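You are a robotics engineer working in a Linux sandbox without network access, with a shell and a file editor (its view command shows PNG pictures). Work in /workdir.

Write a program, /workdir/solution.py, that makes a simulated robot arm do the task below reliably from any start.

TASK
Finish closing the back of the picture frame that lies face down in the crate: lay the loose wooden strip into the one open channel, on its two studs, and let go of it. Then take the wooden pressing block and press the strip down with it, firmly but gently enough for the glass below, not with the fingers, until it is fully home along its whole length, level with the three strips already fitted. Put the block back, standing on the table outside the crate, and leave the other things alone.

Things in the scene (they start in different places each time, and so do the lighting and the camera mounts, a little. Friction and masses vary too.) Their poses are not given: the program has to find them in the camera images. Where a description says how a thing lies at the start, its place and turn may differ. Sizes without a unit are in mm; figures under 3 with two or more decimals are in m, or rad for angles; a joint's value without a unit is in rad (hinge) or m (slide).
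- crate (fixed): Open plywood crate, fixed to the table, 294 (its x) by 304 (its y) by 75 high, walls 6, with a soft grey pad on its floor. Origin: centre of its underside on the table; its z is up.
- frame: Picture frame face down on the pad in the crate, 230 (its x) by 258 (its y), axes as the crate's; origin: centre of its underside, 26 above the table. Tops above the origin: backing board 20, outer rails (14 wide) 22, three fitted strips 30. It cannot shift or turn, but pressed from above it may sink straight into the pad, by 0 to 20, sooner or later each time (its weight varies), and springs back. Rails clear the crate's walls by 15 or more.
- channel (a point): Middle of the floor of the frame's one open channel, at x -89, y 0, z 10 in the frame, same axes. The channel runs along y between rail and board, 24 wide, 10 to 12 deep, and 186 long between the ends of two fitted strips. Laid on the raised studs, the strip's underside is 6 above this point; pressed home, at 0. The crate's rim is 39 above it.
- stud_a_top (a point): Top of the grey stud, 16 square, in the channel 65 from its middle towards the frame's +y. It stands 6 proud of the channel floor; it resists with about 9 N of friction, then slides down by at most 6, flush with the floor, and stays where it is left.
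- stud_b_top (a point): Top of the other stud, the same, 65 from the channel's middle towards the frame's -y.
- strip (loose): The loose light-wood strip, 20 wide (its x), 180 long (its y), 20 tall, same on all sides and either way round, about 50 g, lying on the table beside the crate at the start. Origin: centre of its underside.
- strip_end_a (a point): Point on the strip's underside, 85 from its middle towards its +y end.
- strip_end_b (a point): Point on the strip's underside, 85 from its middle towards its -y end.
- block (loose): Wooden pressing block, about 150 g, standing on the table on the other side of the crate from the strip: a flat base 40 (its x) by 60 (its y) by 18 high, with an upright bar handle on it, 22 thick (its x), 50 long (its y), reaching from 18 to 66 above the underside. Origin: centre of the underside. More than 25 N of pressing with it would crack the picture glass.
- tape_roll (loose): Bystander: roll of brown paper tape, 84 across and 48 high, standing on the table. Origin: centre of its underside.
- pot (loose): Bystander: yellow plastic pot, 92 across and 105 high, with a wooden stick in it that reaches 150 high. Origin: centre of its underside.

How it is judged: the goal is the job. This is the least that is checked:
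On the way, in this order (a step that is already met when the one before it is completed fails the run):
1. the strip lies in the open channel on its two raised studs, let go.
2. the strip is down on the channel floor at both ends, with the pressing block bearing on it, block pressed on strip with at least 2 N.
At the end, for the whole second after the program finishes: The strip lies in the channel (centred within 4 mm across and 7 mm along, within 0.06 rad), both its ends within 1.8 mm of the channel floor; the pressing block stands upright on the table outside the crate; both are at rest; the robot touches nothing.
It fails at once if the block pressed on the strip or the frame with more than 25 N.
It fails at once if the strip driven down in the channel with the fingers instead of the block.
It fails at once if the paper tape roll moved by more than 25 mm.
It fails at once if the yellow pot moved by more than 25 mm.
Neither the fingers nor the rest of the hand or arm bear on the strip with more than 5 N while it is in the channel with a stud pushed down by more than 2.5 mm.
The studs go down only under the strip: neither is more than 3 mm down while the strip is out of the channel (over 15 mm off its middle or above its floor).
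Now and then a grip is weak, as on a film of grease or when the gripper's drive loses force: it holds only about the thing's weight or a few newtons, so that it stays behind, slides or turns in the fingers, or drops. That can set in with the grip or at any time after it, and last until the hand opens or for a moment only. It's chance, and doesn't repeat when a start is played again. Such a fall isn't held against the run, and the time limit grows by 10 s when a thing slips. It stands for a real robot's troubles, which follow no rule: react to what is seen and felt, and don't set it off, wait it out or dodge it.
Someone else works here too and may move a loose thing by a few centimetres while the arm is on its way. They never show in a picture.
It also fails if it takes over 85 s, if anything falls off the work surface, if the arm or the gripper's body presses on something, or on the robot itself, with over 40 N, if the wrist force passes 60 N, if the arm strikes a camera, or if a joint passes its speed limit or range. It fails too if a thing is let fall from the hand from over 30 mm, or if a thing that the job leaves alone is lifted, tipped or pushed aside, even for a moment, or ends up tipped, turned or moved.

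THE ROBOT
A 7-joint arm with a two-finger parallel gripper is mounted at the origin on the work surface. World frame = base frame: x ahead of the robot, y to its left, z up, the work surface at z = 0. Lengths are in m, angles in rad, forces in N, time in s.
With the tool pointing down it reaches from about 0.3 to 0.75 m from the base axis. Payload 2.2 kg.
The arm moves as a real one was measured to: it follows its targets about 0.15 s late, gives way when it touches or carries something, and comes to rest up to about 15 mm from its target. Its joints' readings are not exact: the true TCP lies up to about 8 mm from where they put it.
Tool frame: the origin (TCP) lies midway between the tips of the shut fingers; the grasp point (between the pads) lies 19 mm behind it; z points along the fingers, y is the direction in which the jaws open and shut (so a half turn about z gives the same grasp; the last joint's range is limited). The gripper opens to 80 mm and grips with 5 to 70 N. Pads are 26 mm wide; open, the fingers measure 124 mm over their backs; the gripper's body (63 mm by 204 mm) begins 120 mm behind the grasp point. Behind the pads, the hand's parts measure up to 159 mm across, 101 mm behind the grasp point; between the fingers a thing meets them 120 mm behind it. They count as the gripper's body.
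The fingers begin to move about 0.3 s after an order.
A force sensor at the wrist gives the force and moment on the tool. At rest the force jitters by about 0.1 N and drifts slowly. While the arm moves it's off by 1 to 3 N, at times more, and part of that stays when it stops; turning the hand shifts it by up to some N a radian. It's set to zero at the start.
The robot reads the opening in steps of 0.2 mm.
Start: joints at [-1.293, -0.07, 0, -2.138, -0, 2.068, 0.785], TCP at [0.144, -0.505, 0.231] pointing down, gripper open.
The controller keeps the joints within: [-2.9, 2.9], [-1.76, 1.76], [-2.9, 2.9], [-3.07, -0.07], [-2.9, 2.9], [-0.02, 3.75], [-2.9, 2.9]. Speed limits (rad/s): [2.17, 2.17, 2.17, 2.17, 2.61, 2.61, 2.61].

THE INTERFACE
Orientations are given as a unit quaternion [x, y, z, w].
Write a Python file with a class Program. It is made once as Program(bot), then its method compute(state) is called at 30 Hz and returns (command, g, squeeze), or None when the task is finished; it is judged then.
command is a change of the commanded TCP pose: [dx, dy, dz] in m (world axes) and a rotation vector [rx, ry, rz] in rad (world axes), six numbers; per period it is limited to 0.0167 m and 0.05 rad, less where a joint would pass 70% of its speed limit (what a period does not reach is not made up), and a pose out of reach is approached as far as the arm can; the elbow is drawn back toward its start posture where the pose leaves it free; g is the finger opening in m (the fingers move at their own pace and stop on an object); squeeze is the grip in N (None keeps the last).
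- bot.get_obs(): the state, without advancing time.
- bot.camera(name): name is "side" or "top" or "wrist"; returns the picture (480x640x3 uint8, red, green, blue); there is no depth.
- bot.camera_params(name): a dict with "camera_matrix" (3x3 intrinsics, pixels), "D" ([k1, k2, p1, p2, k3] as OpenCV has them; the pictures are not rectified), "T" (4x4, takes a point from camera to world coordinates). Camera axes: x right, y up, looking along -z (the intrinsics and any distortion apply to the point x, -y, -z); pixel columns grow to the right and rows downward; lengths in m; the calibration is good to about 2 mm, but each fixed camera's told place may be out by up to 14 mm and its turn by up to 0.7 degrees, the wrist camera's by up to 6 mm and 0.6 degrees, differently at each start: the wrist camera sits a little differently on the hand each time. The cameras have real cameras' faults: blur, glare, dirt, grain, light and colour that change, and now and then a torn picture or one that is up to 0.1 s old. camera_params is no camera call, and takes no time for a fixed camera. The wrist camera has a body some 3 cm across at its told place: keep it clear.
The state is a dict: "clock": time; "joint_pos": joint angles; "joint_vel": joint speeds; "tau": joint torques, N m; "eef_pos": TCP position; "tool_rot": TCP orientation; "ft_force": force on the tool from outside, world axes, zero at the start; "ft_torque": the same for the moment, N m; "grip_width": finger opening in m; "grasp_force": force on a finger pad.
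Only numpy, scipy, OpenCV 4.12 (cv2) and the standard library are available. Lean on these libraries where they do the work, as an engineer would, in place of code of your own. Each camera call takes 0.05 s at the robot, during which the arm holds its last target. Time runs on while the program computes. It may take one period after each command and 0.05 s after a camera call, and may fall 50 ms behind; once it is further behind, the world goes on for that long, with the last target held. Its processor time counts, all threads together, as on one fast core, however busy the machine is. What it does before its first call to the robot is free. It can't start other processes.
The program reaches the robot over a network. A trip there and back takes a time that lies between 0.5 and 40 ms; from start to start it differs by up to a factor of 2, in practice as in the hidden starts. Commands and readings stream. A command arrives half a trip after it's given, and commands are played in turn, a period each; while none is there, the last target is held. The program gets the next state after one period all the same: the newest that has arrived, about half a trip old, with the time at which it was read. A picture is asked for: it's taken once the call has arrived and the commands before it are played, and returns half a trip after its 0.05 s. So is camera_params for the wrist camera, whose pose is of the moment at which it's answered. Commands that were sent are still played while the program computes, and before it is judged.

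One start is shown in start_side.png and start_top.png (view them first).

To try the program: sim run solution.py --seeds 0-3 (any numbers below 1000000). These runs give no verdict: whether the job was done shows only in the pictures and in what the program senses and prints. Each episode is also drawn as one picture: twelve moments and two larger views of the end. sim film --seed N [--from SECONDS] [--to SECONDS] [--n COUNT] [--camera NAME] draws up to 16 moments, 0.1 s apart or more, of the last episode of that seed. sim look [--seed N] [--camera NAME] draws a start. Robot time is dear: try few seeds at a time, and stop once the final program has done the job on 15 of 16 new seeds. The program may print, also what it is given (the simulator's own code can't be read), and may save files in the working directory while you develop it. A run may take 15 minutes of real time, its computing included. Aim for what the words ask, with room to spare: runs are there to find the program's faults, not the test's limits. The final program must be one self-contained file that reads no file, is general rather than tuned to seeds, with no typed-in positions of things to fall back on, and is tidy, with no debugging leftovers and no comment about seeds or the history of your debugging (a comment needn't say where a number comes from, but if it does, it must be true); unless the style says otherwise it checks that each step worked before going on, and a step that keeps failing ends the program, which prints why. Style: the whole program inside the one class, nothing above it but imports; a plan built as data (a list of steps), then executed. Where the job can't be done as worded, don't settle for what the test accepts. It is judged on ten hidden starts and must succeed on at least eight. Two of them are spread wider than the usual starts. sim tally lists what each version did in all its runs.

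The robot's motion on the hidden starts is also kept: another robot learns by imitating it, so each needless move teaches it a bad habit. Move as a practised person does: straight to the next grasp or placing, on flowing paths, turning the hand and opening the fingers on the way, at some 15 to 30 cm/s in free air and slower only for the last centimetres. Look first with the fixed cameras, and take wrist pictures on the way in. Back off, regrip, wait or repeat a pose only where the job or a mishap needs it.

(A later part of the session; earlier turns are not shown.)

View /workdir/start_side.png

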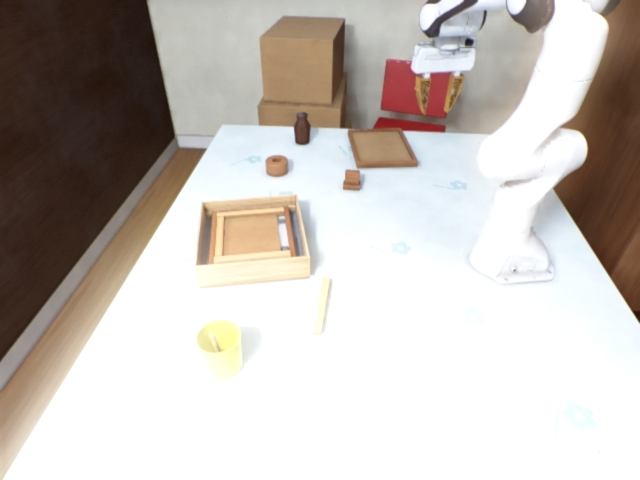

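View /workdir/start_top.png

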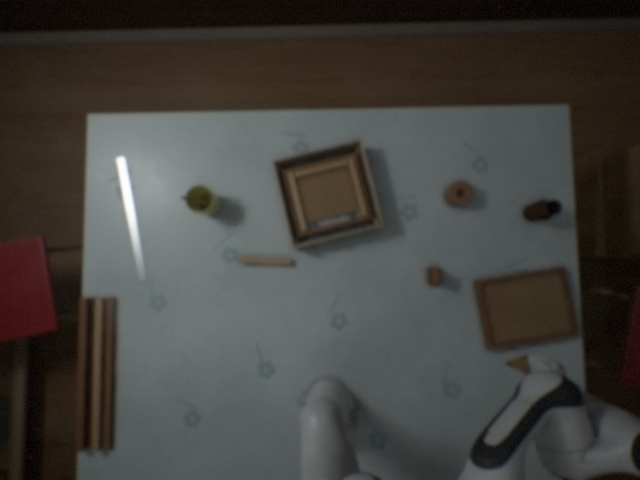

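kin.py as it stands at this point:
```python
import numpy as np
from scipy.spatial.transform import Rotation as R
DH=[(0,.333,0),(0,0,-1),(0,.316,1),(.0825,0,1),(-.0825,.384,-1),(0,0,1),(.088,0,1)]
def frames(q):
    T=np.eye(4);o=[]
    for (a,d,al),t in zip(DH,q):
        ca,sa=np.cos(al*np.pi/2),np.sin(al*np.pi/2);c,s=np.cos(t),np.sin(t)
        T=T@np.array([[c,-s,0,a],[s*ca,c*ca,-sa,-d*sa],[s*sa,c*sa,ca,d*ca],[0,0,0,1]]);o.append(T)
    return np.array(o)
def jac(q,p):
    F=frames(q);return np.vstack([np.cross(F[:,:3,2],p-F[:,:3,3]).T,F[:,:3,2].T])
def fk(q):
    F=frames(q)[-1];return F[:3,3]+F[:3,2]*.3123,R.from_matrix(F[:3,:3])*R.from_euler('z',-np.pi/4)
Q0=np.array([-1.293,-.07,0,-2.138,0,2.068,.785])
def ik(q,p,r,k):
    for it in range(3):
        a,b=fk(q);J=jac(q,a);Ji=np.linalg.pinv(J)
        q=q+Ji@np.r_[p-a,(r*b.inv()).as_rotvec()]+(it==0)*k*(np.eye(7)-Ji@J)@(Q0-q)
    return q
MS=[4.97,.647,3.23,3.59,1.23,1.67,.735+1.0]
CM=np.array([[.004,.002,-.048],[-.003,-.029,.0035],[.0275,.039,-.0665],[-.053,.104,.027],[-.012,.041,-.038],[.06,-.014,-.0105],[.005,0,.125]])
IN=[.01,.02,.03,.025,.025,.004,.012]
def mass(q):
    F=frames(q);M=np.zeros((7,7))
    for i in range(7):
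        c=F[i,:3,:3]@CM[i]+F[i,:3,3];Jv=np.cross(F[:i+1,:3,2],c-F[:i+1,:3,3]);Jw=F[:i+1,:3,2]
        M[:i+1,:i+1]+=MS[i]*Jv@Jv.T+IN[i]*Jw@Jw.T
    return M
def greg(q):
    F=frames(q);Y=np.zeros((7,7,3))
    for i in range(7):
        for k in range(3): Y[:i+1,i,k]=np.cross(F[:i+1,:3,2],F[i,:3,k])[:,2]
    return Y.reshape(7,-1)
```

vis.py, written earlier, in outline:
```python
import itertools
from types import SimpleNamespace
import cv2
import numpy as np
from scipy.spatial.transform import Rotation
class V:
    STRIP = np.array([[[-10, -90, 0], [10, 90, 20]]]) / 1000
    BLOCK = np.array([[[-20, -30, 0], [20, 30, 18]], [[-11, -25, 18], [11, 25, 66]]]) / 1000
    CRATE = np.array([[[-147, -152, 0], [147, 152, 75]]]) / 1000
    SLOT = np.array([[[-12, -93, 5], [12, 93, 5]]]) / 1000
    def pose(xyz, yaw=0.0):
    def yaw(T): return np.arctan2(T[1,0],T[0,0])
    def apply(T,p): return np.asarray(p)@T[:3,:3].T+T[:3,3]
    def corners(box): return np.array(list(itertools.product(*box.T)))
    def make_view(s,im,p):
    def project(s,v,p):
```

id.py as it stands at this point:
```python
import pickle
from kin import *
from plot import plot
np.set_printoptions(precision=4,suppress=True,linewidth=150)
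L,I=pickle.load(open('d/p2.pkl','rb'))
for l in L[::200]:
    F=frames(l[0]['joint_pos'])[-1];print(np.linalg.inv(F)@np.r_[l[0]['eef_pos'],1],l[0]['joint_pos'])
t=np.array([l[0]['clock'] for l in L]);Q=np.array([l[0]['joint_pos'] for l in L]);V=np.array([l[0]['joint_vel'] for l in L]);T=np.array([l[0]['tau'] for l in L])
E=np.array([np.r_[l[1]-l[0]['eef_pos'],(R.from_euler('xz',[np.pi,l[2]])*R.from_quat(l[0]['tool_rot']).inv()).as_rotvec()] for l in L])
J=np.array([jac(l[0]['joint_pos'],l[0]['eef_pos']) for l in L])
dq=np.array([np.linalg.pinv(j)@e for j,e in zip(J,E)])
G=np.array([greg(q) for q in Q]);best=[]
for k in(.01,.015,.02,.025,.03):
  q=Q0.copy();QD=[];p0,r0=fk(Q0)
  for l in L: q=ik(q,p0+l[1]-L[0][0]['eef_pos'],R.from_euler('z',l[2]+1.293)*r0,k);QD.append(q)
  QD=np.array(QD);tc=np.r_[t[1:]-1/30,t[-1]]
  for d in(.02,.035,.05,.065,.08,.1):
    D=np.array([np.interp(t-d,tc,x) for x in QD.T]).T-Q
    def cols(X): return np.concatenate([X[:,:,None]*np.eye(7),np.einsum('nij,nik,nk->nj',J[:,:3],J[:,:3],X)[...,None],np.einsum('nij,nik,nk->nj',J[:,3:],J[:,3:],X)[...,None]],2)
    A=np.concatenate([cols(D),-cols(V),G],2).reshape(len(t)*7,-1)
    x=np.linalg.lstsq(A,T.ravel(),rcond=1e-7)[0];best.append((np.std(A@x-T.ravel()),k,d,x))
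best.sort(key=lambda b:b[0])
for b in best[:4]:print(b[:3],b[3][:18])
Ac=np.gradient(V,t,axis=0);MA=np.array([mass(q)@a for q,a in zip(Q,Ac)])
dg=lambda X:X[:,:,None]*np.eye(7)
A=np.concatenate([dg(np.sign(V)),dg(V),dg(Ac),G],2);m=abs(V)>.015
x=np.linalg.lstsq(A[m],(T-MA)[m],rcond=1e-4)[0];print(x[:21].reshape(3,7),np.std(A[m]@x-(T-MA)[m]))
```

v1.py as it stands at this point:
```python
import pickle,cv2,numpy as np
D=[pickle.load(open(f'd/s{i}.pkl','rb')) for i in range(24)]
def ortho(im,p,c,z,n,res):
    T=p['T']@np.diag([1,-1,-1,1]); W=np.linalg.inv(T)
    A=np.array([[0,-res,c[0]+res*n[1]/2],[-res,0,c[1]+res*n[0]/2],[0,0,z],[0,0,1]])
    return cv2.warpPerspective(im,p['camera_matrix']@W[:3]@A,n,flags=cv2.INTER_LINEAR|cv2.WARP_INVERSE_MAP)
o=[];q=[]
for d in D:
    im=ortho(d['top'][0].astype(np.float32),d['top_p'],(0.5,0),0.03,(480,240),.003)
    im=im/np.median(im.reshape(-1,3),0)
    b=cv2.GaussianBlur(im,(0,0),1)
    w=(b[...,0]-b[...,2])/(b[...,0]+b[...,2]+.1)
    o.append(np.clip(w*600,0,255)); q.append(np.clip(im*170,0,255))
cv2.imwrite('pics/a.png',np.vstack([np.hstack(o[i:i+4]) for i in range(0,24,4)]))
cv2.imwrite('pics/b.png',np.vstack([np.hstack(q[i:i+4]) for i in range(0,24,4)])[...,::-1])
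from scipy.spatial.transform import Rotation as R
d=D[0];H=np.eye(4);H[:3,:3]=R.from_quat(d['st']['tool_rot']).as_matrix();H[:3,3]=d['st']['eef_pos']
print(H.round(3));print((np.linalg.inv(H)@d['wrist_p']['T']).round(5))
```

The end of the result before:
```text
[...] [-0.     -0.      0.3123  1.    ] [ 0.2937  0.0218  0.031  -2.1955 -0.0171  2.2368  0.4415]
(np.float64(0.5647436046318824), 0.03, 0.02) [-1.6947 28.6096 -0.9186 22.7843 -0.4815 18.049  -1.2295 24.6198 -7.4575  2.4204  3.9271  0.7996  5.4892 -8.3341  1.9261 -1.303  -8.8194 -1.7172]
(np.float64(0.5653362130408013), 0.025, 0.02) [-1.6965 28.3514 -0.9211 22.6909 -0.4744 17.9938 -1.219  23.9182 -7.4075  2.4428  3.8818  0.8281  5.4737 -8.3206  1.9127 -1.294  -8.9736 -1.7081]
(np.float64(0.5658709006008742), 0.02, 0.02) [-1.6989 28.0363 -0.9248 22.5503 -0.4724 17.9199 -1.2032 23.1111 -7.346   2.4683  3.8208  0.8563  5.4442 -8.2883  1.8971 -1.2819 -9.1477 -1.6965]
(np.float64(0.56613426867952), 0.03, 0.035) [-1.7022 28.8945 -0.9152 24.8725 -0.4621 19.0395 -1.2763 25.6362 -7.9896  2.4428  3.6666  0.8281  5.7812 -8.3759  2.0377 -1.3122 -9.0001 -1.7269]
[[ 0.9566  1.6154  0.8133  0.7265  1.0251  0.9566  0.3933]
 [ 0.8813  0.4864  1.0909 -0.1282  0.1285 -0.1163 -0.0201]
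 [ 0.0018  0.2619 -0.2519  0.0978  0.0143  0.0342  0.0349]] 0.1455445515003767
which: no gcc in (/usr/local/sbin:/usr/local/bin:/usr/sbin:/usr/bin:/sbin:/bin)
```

```bash
cd /workdir; sed -i 's/@(Q0-q)/@((Q0-q)*[0,0,1,0,0,0,0])/' kin.py; sed -i 's/for k in(.01,.015,.02,.025,.03)/for k in(.03,.035,.04,.045,.05,.06)/' id.py; python3 id.py | tail -7
```

```text
(np.float64(0.3036801337021888), 0.03, 0.065) [ 28.7694  73.3396  27.204   13.3517  49.2938  32.9841  13.2712 227.099   -9.9187   8.9333  11.4915   9.4239   4.5684   6.0299   4.5614   1.6688
   9.8433  -1.8512]
(np.float64(0.31568411959122705), 0.03, 0.05) [ 29.6136  67.5991  26.5012  12.6274  48.1312  30.0889  13.1107 200.9249  -9.1743   9.6868  11.0286   9.9254   4.3429   6.3033   4.2546   1.8377
   9.1006  -1.8351]
[[ 0.9566  1.6154  0.8133  0.7265  1.0251  0.9566  0.3933]
 [ 0.8813  0.4864  1.0909 -0.1282  0.1285 -0.1163 -0.0201]
 [ 0.0018  0.2619 -0.2519  0.0978  0.0143  0.0342  0.0349]] 0.1455445515003767
```

```bash
cd /workdir; sed -i 's/for k in(.03,.035,.04,.045,.05,.06)/for k in(.016,.02,.022,.024,.026,.028,.03,.032)/' id.py; OMP_NUM_THREADS=1 python3 id.py | tail -11
```

```text
(np.float64(0.2876826030798805), 0.028, 0.1) [ 32.9071  87.4491  34.7177  13.1123  57.7644  39.9099  14.0144 287.9632 -11.529    7.2655  12.0459   8.4565   4.5147   6.1813   4.9285   1.309
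   9.1884  -1.7746]
(np.float64(0.2900178979260811), 0.028, 0.08) [ 34.3989  79.1295  33.4683  13.1749  55.971   36.059   13.9054 252.3279 -10.7179   8.4024  11.745    9.3761   4.5102   6.7785   4.7776   1.5747
  10.1978  -1.845 ]
(np.float64(0.2938744592442787), 0.03, 0.1) [ 26.7546  87.4899  28.814   13.8348  51.7029  39.5962  13.5202 287.1886 -11.4491   7.2099  12.0977   8.0414   4.6983   5.0875   4.8919   1.2327
   8.6206  -1.7713]
(np.float64(0.2958966447809992), 0.03, 0.08) [ 27.9448  79.195   27.8754  13.7177  50.4251  35.8472  13.394  252.3496 -10.5867   8.2033  11.8009   8.8848   4.6735   5.6833   4.7553   1.4864
   9.7083  -1.8309]
[[ 0.9566  1.6154  0.8133  0.7265  1.0251  0.9566  0.3933]
 [ 0.8813  0.4864  1.0909 -0.1282  0.1285 -0.1163 -0.0201]
 [ 0.0018  0.2619 -0.2519  0.0978  0.0143  0.0342  0.0349]] 0.1455445515003767
```

```bash
cd /workdir; sed -n '1,/^dq=/p' id.py > id2.py; cat >> id2.py <<'E'
G=np.array([greg(q) for q in Q]);k=.027
q=Q0.copy();QD=[];p0,r0=fk(Q0)
for l in L: q=ik(q,p0+l[1]-L[0][0]['eef_pos'],R.from_euler('z',l[2]+1.293)*r0,k);QD.append(q)
QD=np.array(QD);tc=np.r_[t[1:]-1/30,t[-1]];rows=[]
for j in range(7):
  b=[]
  for d in(.02,.035,.05,.065,.08,.1,.13,.16):
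    D=np.array([np.interp(t-d,tc,x) for x in QD.T]).T-Q
    def cols(X): return np.c_[X[:,j],np.einsum('nij,nik,nk->nj',J[:,:3],J[:,:3],X)[:,j],np.einsum('nij,nik,nk->nj',J[:,3:],J[:,3:],X)[:,j]]
    A=np.c_[cols(D),-cols(V),G[:,j],t*0+1]
    x=np.linalg.lstsq(A,T[:,j],rcond=1e-7)[0];b.append((np.std(A@x-T[:,j]),d,x,A))
  s,d,x,A=min(b,key=lambda b:b[0]);print(j+1,round(s,3),d,x[:6]);g=A[:,6:]@x[6:]
  rows.append((str(j+1),np.c_[T[:,j]-g,A@x-g]))
plot(t,rows,'pics/a.png',H=200)
E
OMP_NUM_THREADS=1 python3 id2.py | tail -7
```

View /workdir/pics/a.png

```text
1 0.295 0.02 [ 12.4333 167.0948  -6.7916   3.8081  18.4926  -1.0285]
2 0.1 0.13 [ 74.6989 689.2782 -70.7606   7.8111  28.578    0.0772]
3 0.171 0.065 [ 44.7278 309.2579   9.1988   9.2138  21.5621   1.9433]
4 0.119 0.13 [-30.5578 815.9858   3.9624   2.3534  33.8162  -3.7226]
5 0.05 0.13 [ 39.6915 177.3986  12.7926   3.2116   8.186    1.6472]
6 0.044 0.13 [  8.769  193.264   81.5612   1.5911   7.5457   1.4393]
7 0.019 0.13 [ 9.6236 -0.     15.3024  1.1264 -0.      1.8373]
```

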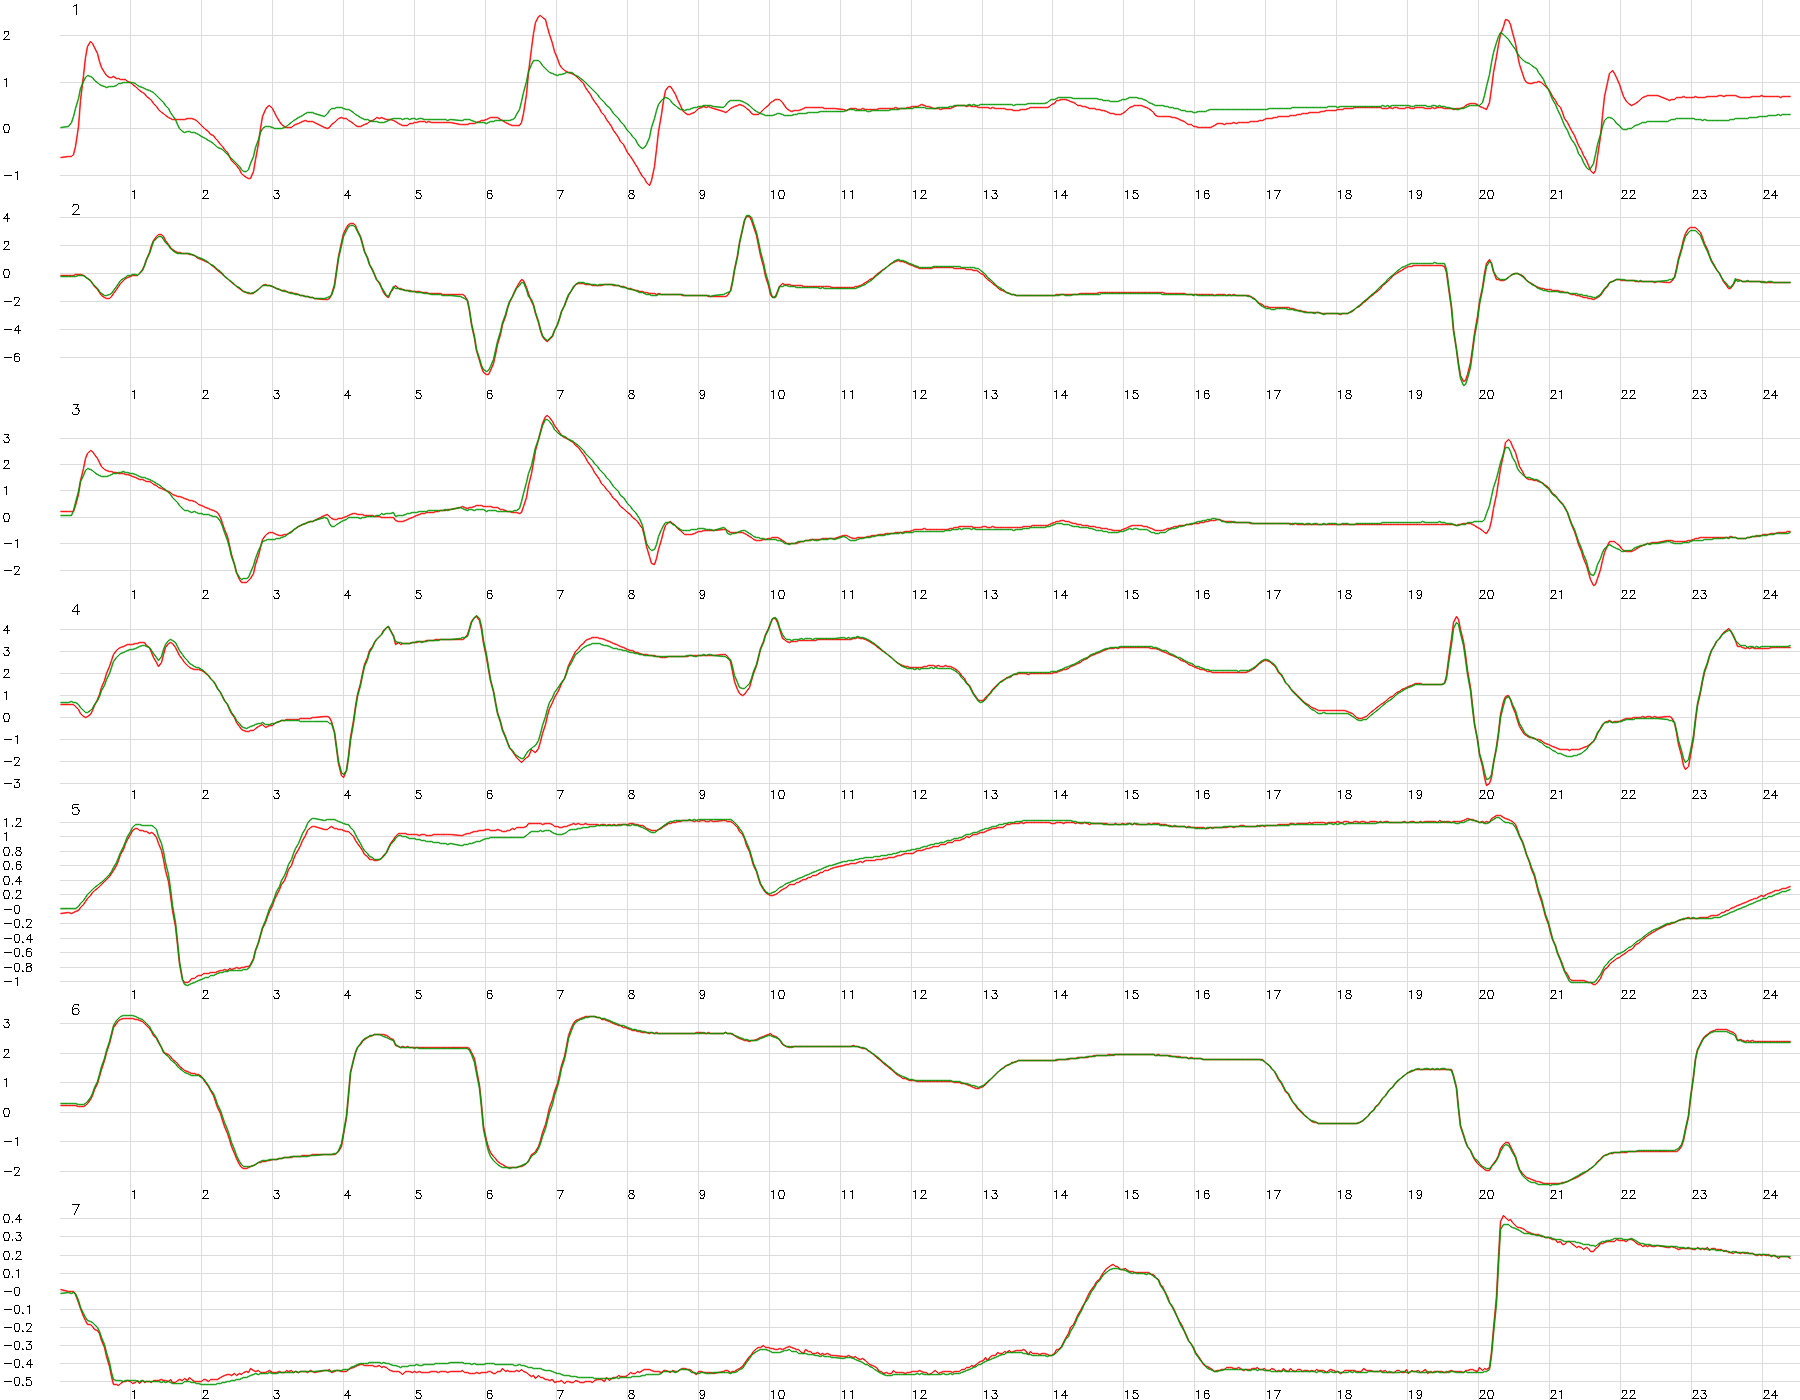

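```bash
cd /workdir; sed -i 's/^G=np.array/J=np.array([jac(q,(frames(q)[-1]@[0,0,.107,1])[:3]) for q in Q]);G=np.array/' id.py id2.py; sed -i 's/for d in(.02,.035,.05,.065,.08,.1)/for d in(.1,.11,.12,.13,.14)/;s/for k in(.016,.02,.022,/for k in(/' id.py; sed -i 's/(.02,.035,.05,.065,.08,.1,.13,.16)/(.1,.11,.12,.13,.14)/' id2.py; export OMP_NUM_THREADS=1; python3 id2.py | tail -7; python3 id.py | tail -9
```

```text
1 0.106 0.12 [ 11.63   743.1592  16.1662   2.9783  40.3637   2.2389]
2 0.04 0.12 [ 32.0134 717.4258  50.1141   6.7737  32.78     1.5742]
3 0.072 0.12 [ 31.6217 777.8909  16.5856   5.4819  36.4768   2.3345]
4 0.032 0.12 [ 25.8187 731.4419  16.4296   6.0859  34.3558   2.0192]
5 0.051 0.13 [ 39.3227 942.0153  14.383    3.1897  45.936    1.8781]
6 0.01 0.12 [ 24.8708 763.1769  11.5578   2.2664  37.0143   1.7061]
7 0.015 0.12 [ 9.8004  0.     14.86    1.2183 -0.      1.943 ]
(np.float64(0.09219724802626425), 0.028, 0.13) [ 30.3819  25.7806  31.8479  25.7114  40.0101  25.2109   7.2192 816.7287  15.6306   4.7721   6.2296   4.6848   6.0791   3.1219   2.1346   0.6458
  33.2023   1.9482]
(np.float64(0.09574775334437902), 0.03, 0.12) [ 26.5416  28.3923  25.7864  26.6422  35.4181  24.4618   7.7932 741.4451  13.1364   5.8939   6.3635   5.6775   6.4076   2.4233   2.1808   0.6866
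  34.209    1.831 ]
(np.float64(0.09803970960707085), 0.03, 0.13) [ 25.1153  25.6642  26.1674  26.6711  35.748   24.5845   7.0612 817.0838  15.3069   4.9562   6.2954   4.518    6.2721   2.427    2.0593   0.6065
  32.6788   1.916 ]
[[ 0.9566  1.6154  0.8133  0.7265  1.0251  0.9566  0.3933]
 [ 0.8813  0.4864  1.0909 -0.1282  0.1285 -0.1163 -0.0201]
 [ 0.0018  0.2619 -0.2519  0.0978  0.0143  0.0342  0.0349]] 0.1455445515003767
```

```bash
cd /workdir; cat >> kin.py <<'E'
KQ=np.diag([40,30,50,25,35,25,10.]);KX=np.diag([750]*3+[15.]*3);DQ=np.diag([4,6,5,5,3,2,1.]);DX=np.diag([37]*3+[2.]*3)
def gains(q):
    J=jac(q,(frames(q)[-1]@[0,0,.107,1])[:3]);return KQ+J.T@KX@J,DQ+J.T@DX@J
class Arm:
    def __init__(s,q,f,delay=.12,bias=0):
        s.q=q.copy();s.qd=q.copy();s.v=np.zeros(7);s.f=f;s.t=0;s.h=[q.copy()]*8;s.d=delay;s.fr=np.zeros(7);s.p,s.r=fk(q);s.bias=bias
    def step(s,c):
        s.p=s.p+c[:3];s.r=R.from_rotvec(c[3:])*s.r;s.qd=ik(s.qd,s.p,s.r,.027);s.h.append(s.qd)
        K,D=gains(s.q);dt=1/150;M=mass(s.q)+.1*np.eye(7);W=np.linalg.inv(M+dt*D)*dt
        for i in range(5):
            u=len(s.h)-1+(i+1)/5-s.d*30;a=int(u);qd=s.h[a]+(s.h[a+1]-s.h[a])*(u-a)
            v=s.v+W@(K@(qd-s.q)-D@s.v+s.fr+s.bias)
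            for it in range(4):
                for j in range(7):
                    n=min(max(s.fr[j]-v[j]/W[j,j],-s.f[j]),s.f[j]);v+=W[j]*(n-s.fr[j]);s.fr[j]=n
            s.v=v;s.q=s.q+dt*v
        s.t+=1/30;return s.obs()
    def obs(s):
        p,r=fk(s.q);return dict(clock=s.t,joint_pos=s.q,joint_vel=s.v+np.random.randn(7)*.001,eef_pos=p,tool_rot=r.as_quat())
E
sed -n '1,/^QD=np/p' id2.py > id3.py; cat >> id3.py <<'E'
D=np.array([np.interp(t-.12,tc,x) for x in QD.T]).T-Q
Ac=np.gradient(V,t,axis=0)
U=np.array([gains(q)[0]@d-gains(q)[1]@v-(mass(q)+.1*np.eye(7))@a for q,d,v,a in zip(Q,D,V,Ac)]);f=[]
for j in range(7):
    a=U[V[:,j]>.01,j];b=U[V[:,j]<-.01,j];print(j+1,np.percentile(a,[20,50,80]),np.percentile(b,[20,50,80]) if len(b) else 0);f.append(np.median(np.r_[a,-b]))
f=np.array(f);f[[0,2]]=1.;print(f)
A=Arm(Q0,f);p=L[0][0]['eef_pos'];y=-1.293;O=[]
for l in L:
    while A.t<l[0]['clock']-.017: A.step(np.zeros(6))
    O.append(A.obs()['eef_pos']-l[1]);A.step(np.r_[l[1]-p,0,0,l[2]-y]);p,y=l[1:]
O=np.array(O);plot(t,[('xyz'[k],np.clip(np.c_[-E[:,k],O[:,k]]*1e3,-15,15)) for k in range(3)],'pics/a.png')
E
OMP_NUM_THREADS=1 python3 id3.py | tail -8
```

View /workdir/pics/a.png

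```text
1 [0.9081 1.2908 1.5092] 0
2 [0.4238 0.622  0.7177] [-3.3171 -2.9108 -2.776 ]
3 [1.0067 1.2576 1.5631] [-1.1231 -0.91   -0.3961]
4 [1.6026 1.8129 1.9894] [-0.1703  0.0445  0.1183]
5 [0.7843 0.8696 1.0109] [-0.8469 -0.7933 -0.7685]
6 [1.061  1.112  1.1548] [-0.6827 -0.6125 -0.5878]
7 [0.3514 0.441  0.4743] [-0.5043 -0.4743 -0.4231]
[1.     0.734  1.     0.5665 0.8392 1.0572 0.4692]
```

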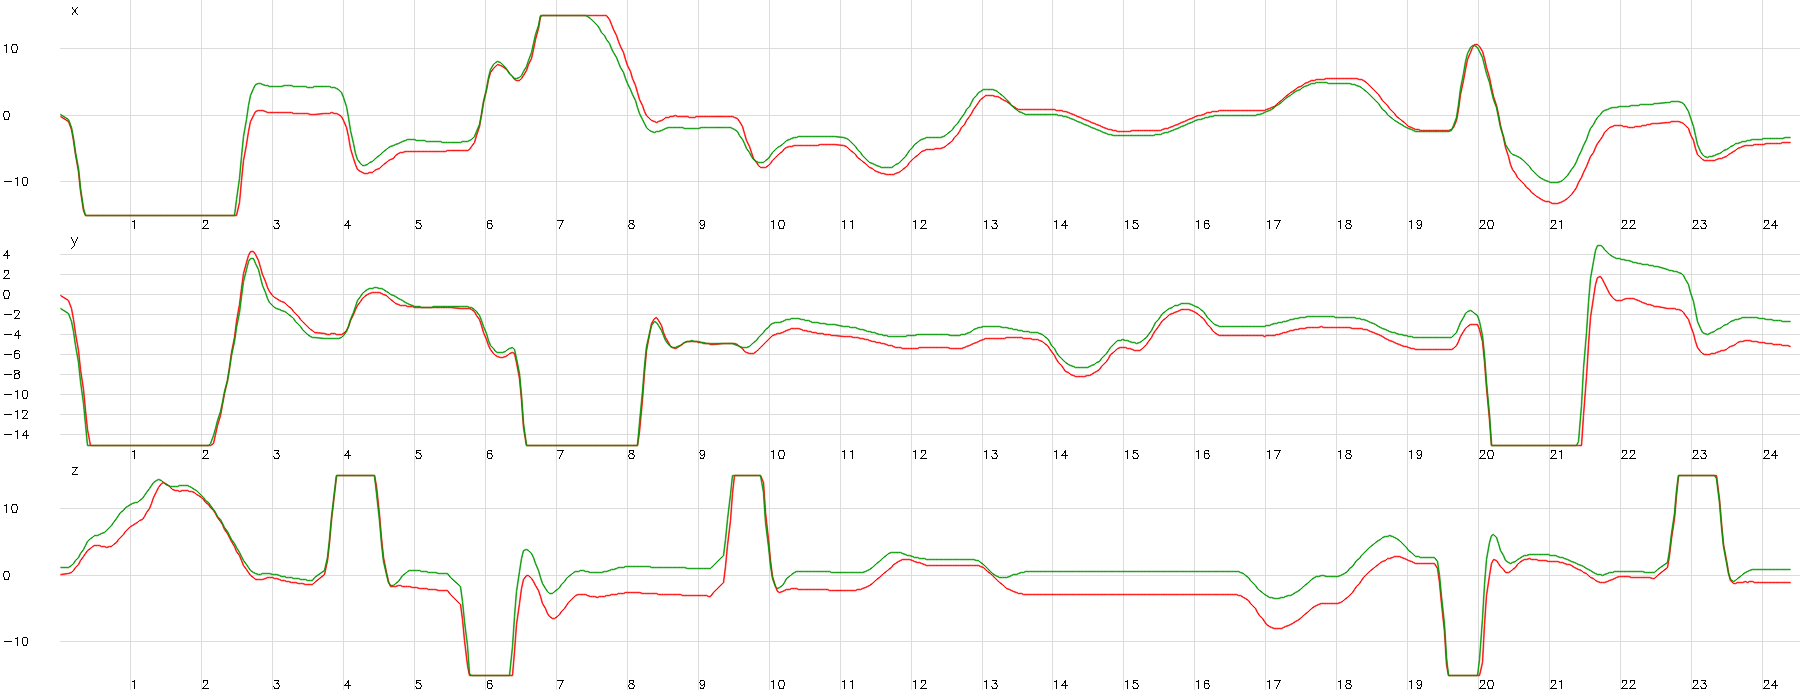

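```bash
cd /workdir; cat > tune.py <<'E'
from kin import *
from multiprocessing import Pool
import sys
np.set_printoptions(precision=3,suppress=True,linewidth=150)
F=np.array([1.1,1.75,1.0,.88,.83,.86,.46])
def prof(t,T):
    a=min(T/2,.6)
    def g(t): return 0 if t<=0 else (t-a/np.pi*np.sin(np.pi*t/a))/2 if t<a else t-a/2
    return 1. if t>=T else (g(t)-g(t-T+a))/(T-a)
def ep(P,seed,ret=False):
    ki,kp,fc,v0,ke,al,kir,kd,odd,kv=P
    r=np.random.RandomState(seed);np.random.seed(seed)
    a=np.array([r.uniform(.4,.55),r.choice([-1,1])*.3,.13,0,0,r.uniform(-.5,1.5)]);b=np.array([r.uniform(.45,.63),r.uniform(-.13,.13),.13,0,0,r.uniform(.7,2.2)])
    q=Q0*[0,1,1,1,1,1,1]
    for i in range(12):q=ik(q,a[:3],R.from_euler('xz',[np.pi,a[5]]),1)
    A=Arm(q,F*r.uniform(.8,1.2,7),r.uniform(.1,.145),np.array([0,1.15,0,-.93,0,-.25,0])*r.uniform(-.3,.3))
    z=np.eye(6)[2];n=lambda s:np.r_[r.randn(2)*s,0,0,0,r.randn()*s*4]
    S=[(0,2.,b-a),(1.6,1.,-.045*z),(1.95,.6,n(.007)),(2.9,.35,n(.001)),(3.,1.3,-.03*z)]
    ref=lambda t:a+sum(d*prof(t-t0,T) for t0,T,d in S)
    rot=lambda x:R.from_euler('xz',[np.pi,x[5]])
    st=A.obs();I=np.zeros(6);s=np.zeros(7);last=a.copy();o=[]
    for k in range(130):
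        t=k/30;x=ref(t+1/30);v=(x-ref(t))*30;xd=ref(t-.2+.08*kd)
        e=np.r_[xd[:3]-st['eef_pos'],(rot(xd)*R.from_quat(st['tool_rot']).inv()).as_rotvec()];o.append(e)
        J=jac(st['joint_pos'],st['eef_pos']);Ji=np.linalg.pinv(J);K,D=gains(st['joint_pos'])
        want=Ji@(v+ke*e)+kv*(st['joint_vel']-Ji@J@st['joint_vel'])
        s+=al*(np.tanh(want/v0)-s)
        I+=np.r_[[ki]*3,[kir]*3]*e/30/(1+(np.linalg.norm(v[:3])/.1)**2)
        c=x+J@np.linalg.solve(K,fc*F*s*[odd,1,odd,1,1,1,1]+kd*D@Ji@v)+I+kp*e
        st=A.step(c-last);last=c
    o=np.array(o)
    if ret:return o
    w=o[105:];j=np.diff(o[60:,:3],2,axis=0)
    return [np.linalg.norm(w[:,:2],axis=1).max()*1e3,abs(w[:,2]).max()*1e3,abs(w[:,5]).max()*90,np.linalg.norm(w[:,3:5],axis=1).max()*90,np.linalg.norm(o[78:105,:3],axis=1).mean()*1e3,j.std()*1e4]
def cost(P):
    m=np.mean([ep(P,s) for s in range(6)],0);return m@[1,.3,.7,.3,.4,.3],m
if __name__=='__main__':
    P=np.array([2,.2,.8,.02,2,.5,2,.7,.8,.8]);print(cost(P),cost(P*[1,0,0,1,1,1,1,0,1,1]))
    sg=np.ones(10)*.4
    with Pool(4) as pool:
        for g in range(9):
            X=np.minimum(P*np.exp(np.random.RandomState(g).randn(24,10)*sg),[9,9,1.1,1,20,.8,9,1.2,1.3,1]);C=pool.map(cost,X);i=np.argsort([c[0] for c in C])[:6]
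            P=np.exp(np.log(X[i]).mean(0));sg=.6*sg+.4*np.log(X[i]).std(0);print(P,C[i[0]],flush=True)
E
time OMP_NUM_THREADS=1 python3 tune.py
```

```text
(np.float64(2.9437162175645355), array([1.145, 2.27 , 0.267, 0.288, 1.533, 0.771])) (np.float64(4.332680923618942), array([2.224, 1.256, 0.356, 0.668, 2.636, 0.76 ]))
[2.196 0.23  0.775 0.015 1.942 0.576 2.038 0.574 0.681 0.821] (np.float64(2.625046388345325), array([1.199, 1.408, 0.17 , 0.219, 1.512, 0.713]))
[1.996 0.273 0.816 0.016 2.105 0.536 2.232 0.494 0.7   0.89 ] (np.float64(2.58936423706369), array([0.916, 1.879, 0.248, 0.308, 1.548, 0.745]))
[1.958 0.303 0.708 0.015 2.184 0.564 1.683 0.519 0.609 0.815] (np.float64(2.689671099254819), array([1.164, 1.544, 0.222, 0.257, 1.53 , 0.727]))
[1.98  0.313 0.769 0.016 2.606 0.59  1.769 0.466 0.497 0.77 ] (np.float64(2.623137084386127), array([1.201, 1.326, 0.214, 0.283, 1.44 , 0.712]))
[2.179 0.306 0.828 0.016 2.895 0.596 1.628 0.498 0.489 0.76 ] (np.float64(2.525011522173217), array([0.973, 1.485, 0.225, 0.292, 1.549, 0.807]))
[2.089 0.324 0.868 0.014 2.615 0.619 1.858 0.494 0.436 0.826] (np.float64(2.427101306504759), array([0.99 , 1.647, 0.177, 0.225, 1.313, 0.754]))
[2.161 0.327 0.868 0.013 2.15  0.623 1.85  0.445 0.372 0.83 ] (np.float64(2.319704411385578), array([0.916, 1.291, 0.165, 0.258, 1.449, 0.815]))
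[1.942 0.313 0.977 0.013 1.836 0.693 1.85  0.455 0.346 0.866] (np.float64(2.3500367396504513), array([0.881, 1.523, 0.112, 0.219, 1.609, 0.748]))
[1.76  0.342 1.02  0.013 1.785 0.714 1.932 0.439 0.283 0.897] (np.float64(2.2747284386291033), array([0.913, 1.483, 0.141, 0.23 , 1.334, 0.719]))

real	1m27.304s
user	5m33.788s
sys	0m0.143s
```

```bash
cd /workdir; cat > g.py <<'E'
from vis import *
import pickle
s=V()
def tool(st):
    H=np.eye(4);H[:3,:3]=Rotation.from_quat(st['tool_rot']).as_matrix();H[:3,3]=st['eef_pos'];return H
acc=[]
for i in range(24):
    d=pickle.load(open(f'd/s{i}.pkl','rb'));p=d['wrist_p'];K=p['camera_matrix']
    C=np.linalg.inv(tool(d['st']))@p['T']@np.diag([1.,-1,-1,1]);r=.0002
    A=np.array([[0,0,.013],[r,0,-.09],[0,-r,.01],[0,0,1]])
    im=cv2.warpPerspective(np.mean(d['wrist'],0).astype(np.float32),K@np.linalg.inv(C)[:3]@A,(900,500),flags=cv2.INTER_CUBIC|cv2.WARP_INVERSE_MAP)
    acc.append(np.clip(im/np.median(im[:100].reshape(-1,3),0)*220,0,255).astype(np.uint8))
for im in acc[:4]:
    for y in range(50,500,50): im[y,::3]=(255,0,0)
    for x in range(50,900,50): im[::3,x]=(255,0,0)
cv2.imwrite('pics/a.png',np.vstack([np.hstack(acc[:2]),np.hstack(acc[2:4])])[...,::-1])
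L,I=pickle.load(open('d/p2.pkl','rb'))
z=lambda a,k:cv2.resize(a,None,fx=k,fy=k,interpolation=cv2.INTER_CUBIC)
cv2.imwrite('pics/b.png',np.hstack([z(I[4][0][40:290,290:640],4),z(I[6][0][185:310,315:385],8)])[...,::-1])
E
python3 g.py
```

View /workdir/pics/a.png

View /workdir/pics/b.png

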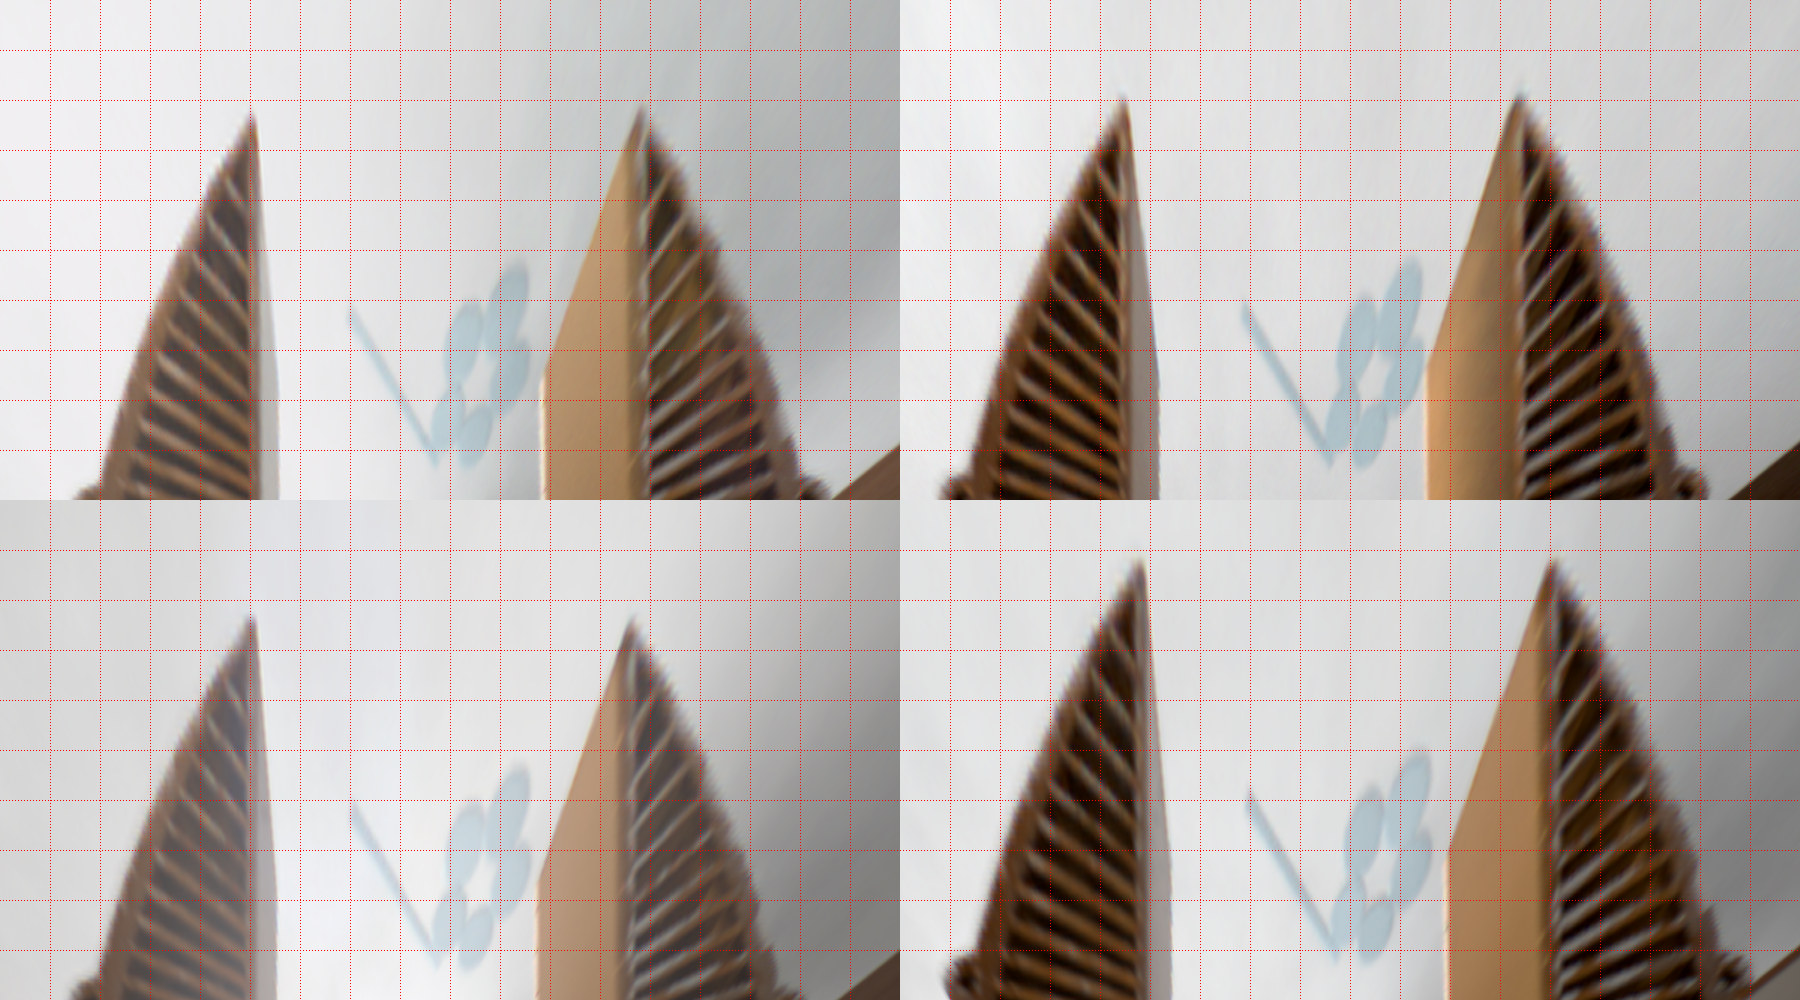

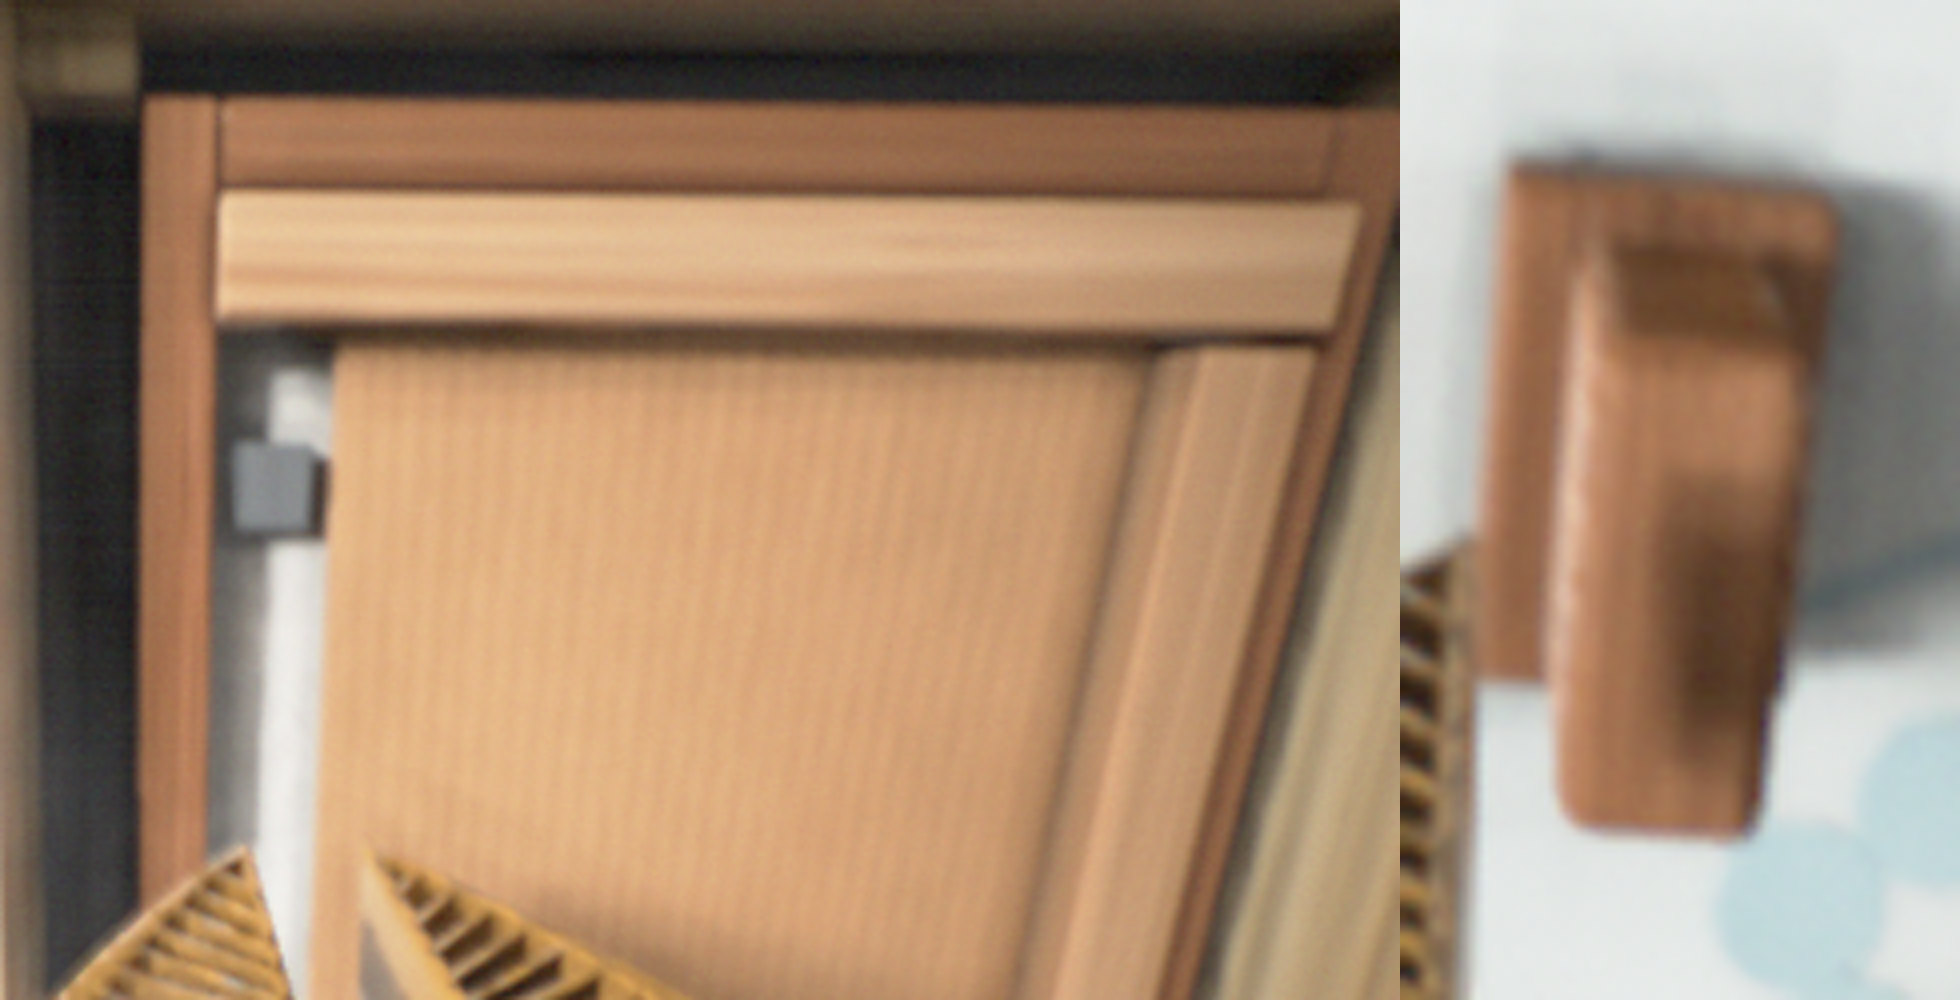

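```bash
cd /workdir; cat >> vis.py <<'E'
    def sample(s,segs,step=.004):
        rows=[]
        for i,(a,b,inside,cue) in enumerate(segs):
            a,b=np.array(a,float),np.array(b,float);L=np.linalg.norm(b-a);n=max(2,int(L/step))
            rows+=[np.r_[a+(b-a)*u,(b-a)/L,inside,cue,i] for u in np.linspace(.002/L,1-.002/L,n)]
        return np.array(rows)
    def outline(s,v,shape,T,step=.004):
        cs=[s.corners(b) for b in shape];uv=[s.project(v,s.apply(T,c)).astype(np.float32) for c in cs];out=[]
        for k,c in enumerate(cs):
            h=cv2.convexHull(uv[k],returnPoints=False).ravel()
            e=s.sample([(c[i],c[j],c.mean(0)-(c[i]+c[j])/2,0) for i,j in zip(h,np.roll(h,1))],step);e[:,10]+=10*k
            for o in uv[:k]+uv[k+1:]:
                hull=cv2.convexHull(o);e=e[[cv2.pointPolygonTest(hull,p,True)<-1 for p in s.project(v,s.apply(T,e[:,:3]))]]
            out.append(e)
        return np.vstack(out)
    @staticmethod
    def twist(d):
        T=np.eye(4);T[:3,:3]=cv2.Rodrigues(d[3:])[0];T[:3,3]=d[:3];return T
    def fit(s,v,e,T0,sigma,reaches):
        d=np.zeros(6);sigma=np.array(sigma)
        at=lambda d,p:s.project(v,s.apply(T0@s.twist(d),p))
        for reach in reaches:
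            uv=at(d,e[:,:3]);n=(at(d,e[:,:3]+1e-3*e[:,3:6])-uv)@[[0,1],[-1,0]]
            n*=(np.sign(((at(d,e[:,:3]+1e-3*e[:,6:9])-uv)*n).sum(1))/np.linalg.norm(n,axis=1))[:,None]
            k=np.arange(-reach-1,reach+1.1,.5);m=(uv[:,None]+k[:,None]*n[:,None]).astype(np.float32)
            rgb,wood,free=(cv2.remap(a,m,None,cv2.INTER_LINEAR) for a in(v.rgb,v.wood,v.free))
            g=np.gradient(rgb,.5,axis=1)
            rise=np.where(e[:,9:10]>0,g.mean(2),3*np.gradient(wood,.5,axis=1))
            sc=np.maximum(rise,0)*np.linalg.norm(g,axis=2)*(free>0)
            i=(sc*np.exp(-.5*(k/reach)**2)).argmax(1);w=(sc*(abs(k-k[i,None])<1.6))**2+1e-20
            off=(w*k).sum(1)/w.sum(1);seen=free[:,abs(k)<=2].all(1);ok=seen&(sc.max(1)>.012**2)
            J=np.array([((at(d+x,e[:,:3])-uv)*n).sum(1) for x in np.diag(sigma)*1e-3]).T*1e3
            x=np.zeros(6)
            for c in np.geomspace(reach,max(.5,reach/6),5):
                w=ok/(1+((off-J@x)/c)**2)**2*.5
                H=J.T@(J*w[:,None])+np.eye(6);x=np.linalg.solve(H,J.T@(w*off)-d/sigma)
            d=d+x*sigma
        r=off-J@x
        return SimpleNamespace(T=T0@s.twist(d),d=d,r=r,ok=ok,support=(ok&(abs(r)<1.2)).sum()/max(seen.sum(),1),sd=np.sqrt(np.diag(np.linalg.inv(H)))*sigma,uv=at(d,e[:,:3]))
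E
cat > g2.py <<'E'
from vis import *
import pickle,time
np.set_printoptions(precision=2,suppress=True,linewidth=170)
s=V()
def tool(st):
    H=np.eye(4);H[:3,:3]=Rotation.from_quat(st['tool_rot']).as_matrix();H[:3,3]=st['eef_pos'];return H
def mk(im,p,st):
    v=s.make_view(im,p);v.free=np.ones((480,640),np.uint8);v.H=tool(st);v.w=st['grip_width'];return v
Vs=[]
for i in range(24):
    d=pickle.load(open(f'd/s{i}.pkl','rb'));Vs.append(mk(d['wrist'][0],d['wrist_p'],d['st']))
L,I=pickle.load(open('d/p2.pkl','rb'));W=[mk(*i) for i in I]
def fingers(P,w):
    a,a2,b,c0,c1,c2,c3=P;segs=[]
    for sg in(-1,1):
        p=(np.array([(-b,0,-80),(-a2,0,0),(a,0,0),(a,c0,0),(a,c1,-18),(a,c2,-36),(a,c3,-54)])/1000+(0,w/2,0))*(1,sg,1)
        segs+=[(p[0],p[1],(0,sg,0),0),(p[1],p[2],(0,sg,0),0)]+[(p[i],p[i+1],(0,-sg,0),0) for i in(3,4,5)]
    return s.sample(segs,.003)
def run(P,Vs):
    return [s.fit(v,fingers(P,v.w),v.H,[.004]*3+[.006]*3,(12,5,2,2)) for v in Vs]
def res(P):
    F=run(P,Vs);return np.r_[np.mean([np.clip(f.r,-1,1)*f.ok for f in F],0),np.mean([f.d for f in F],0)*1e3]
P=np.array([10,11,13,1,11,19,25.])
for it in range(5):
    r=res(P);J=np.array([(res(P+x)-r)/.3 for x in np.eye(7)*.3]).T;P-=np.linalg.lstsq(J,r)[0];print(P,r.std())
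e=fingers(P,.08)
for f in run(P,Vs+W): print(f.d*1e3,'%.2f'%f.support,np.array([np.median(f.r[e[:,10]==k]) for k in range(10)]))
print(f.sd*1e3)
E
OMP_NUM_THREADS=1 python3 g2.py
```

```text
Traceback (most recent call last):
  File "/workdir/g2.py", line 25, in <module>
    r=res(P);J=np.array([(res(P+x)-r)/.3 for x in np.eye(7)*.3]).T;P-=np.linalg.lstsq(J,r)[0];print(P,r.std())
                          ~~~~~~~~^~
ValueError: operands could not be broadcast together with shapes (108,) (106,)
```

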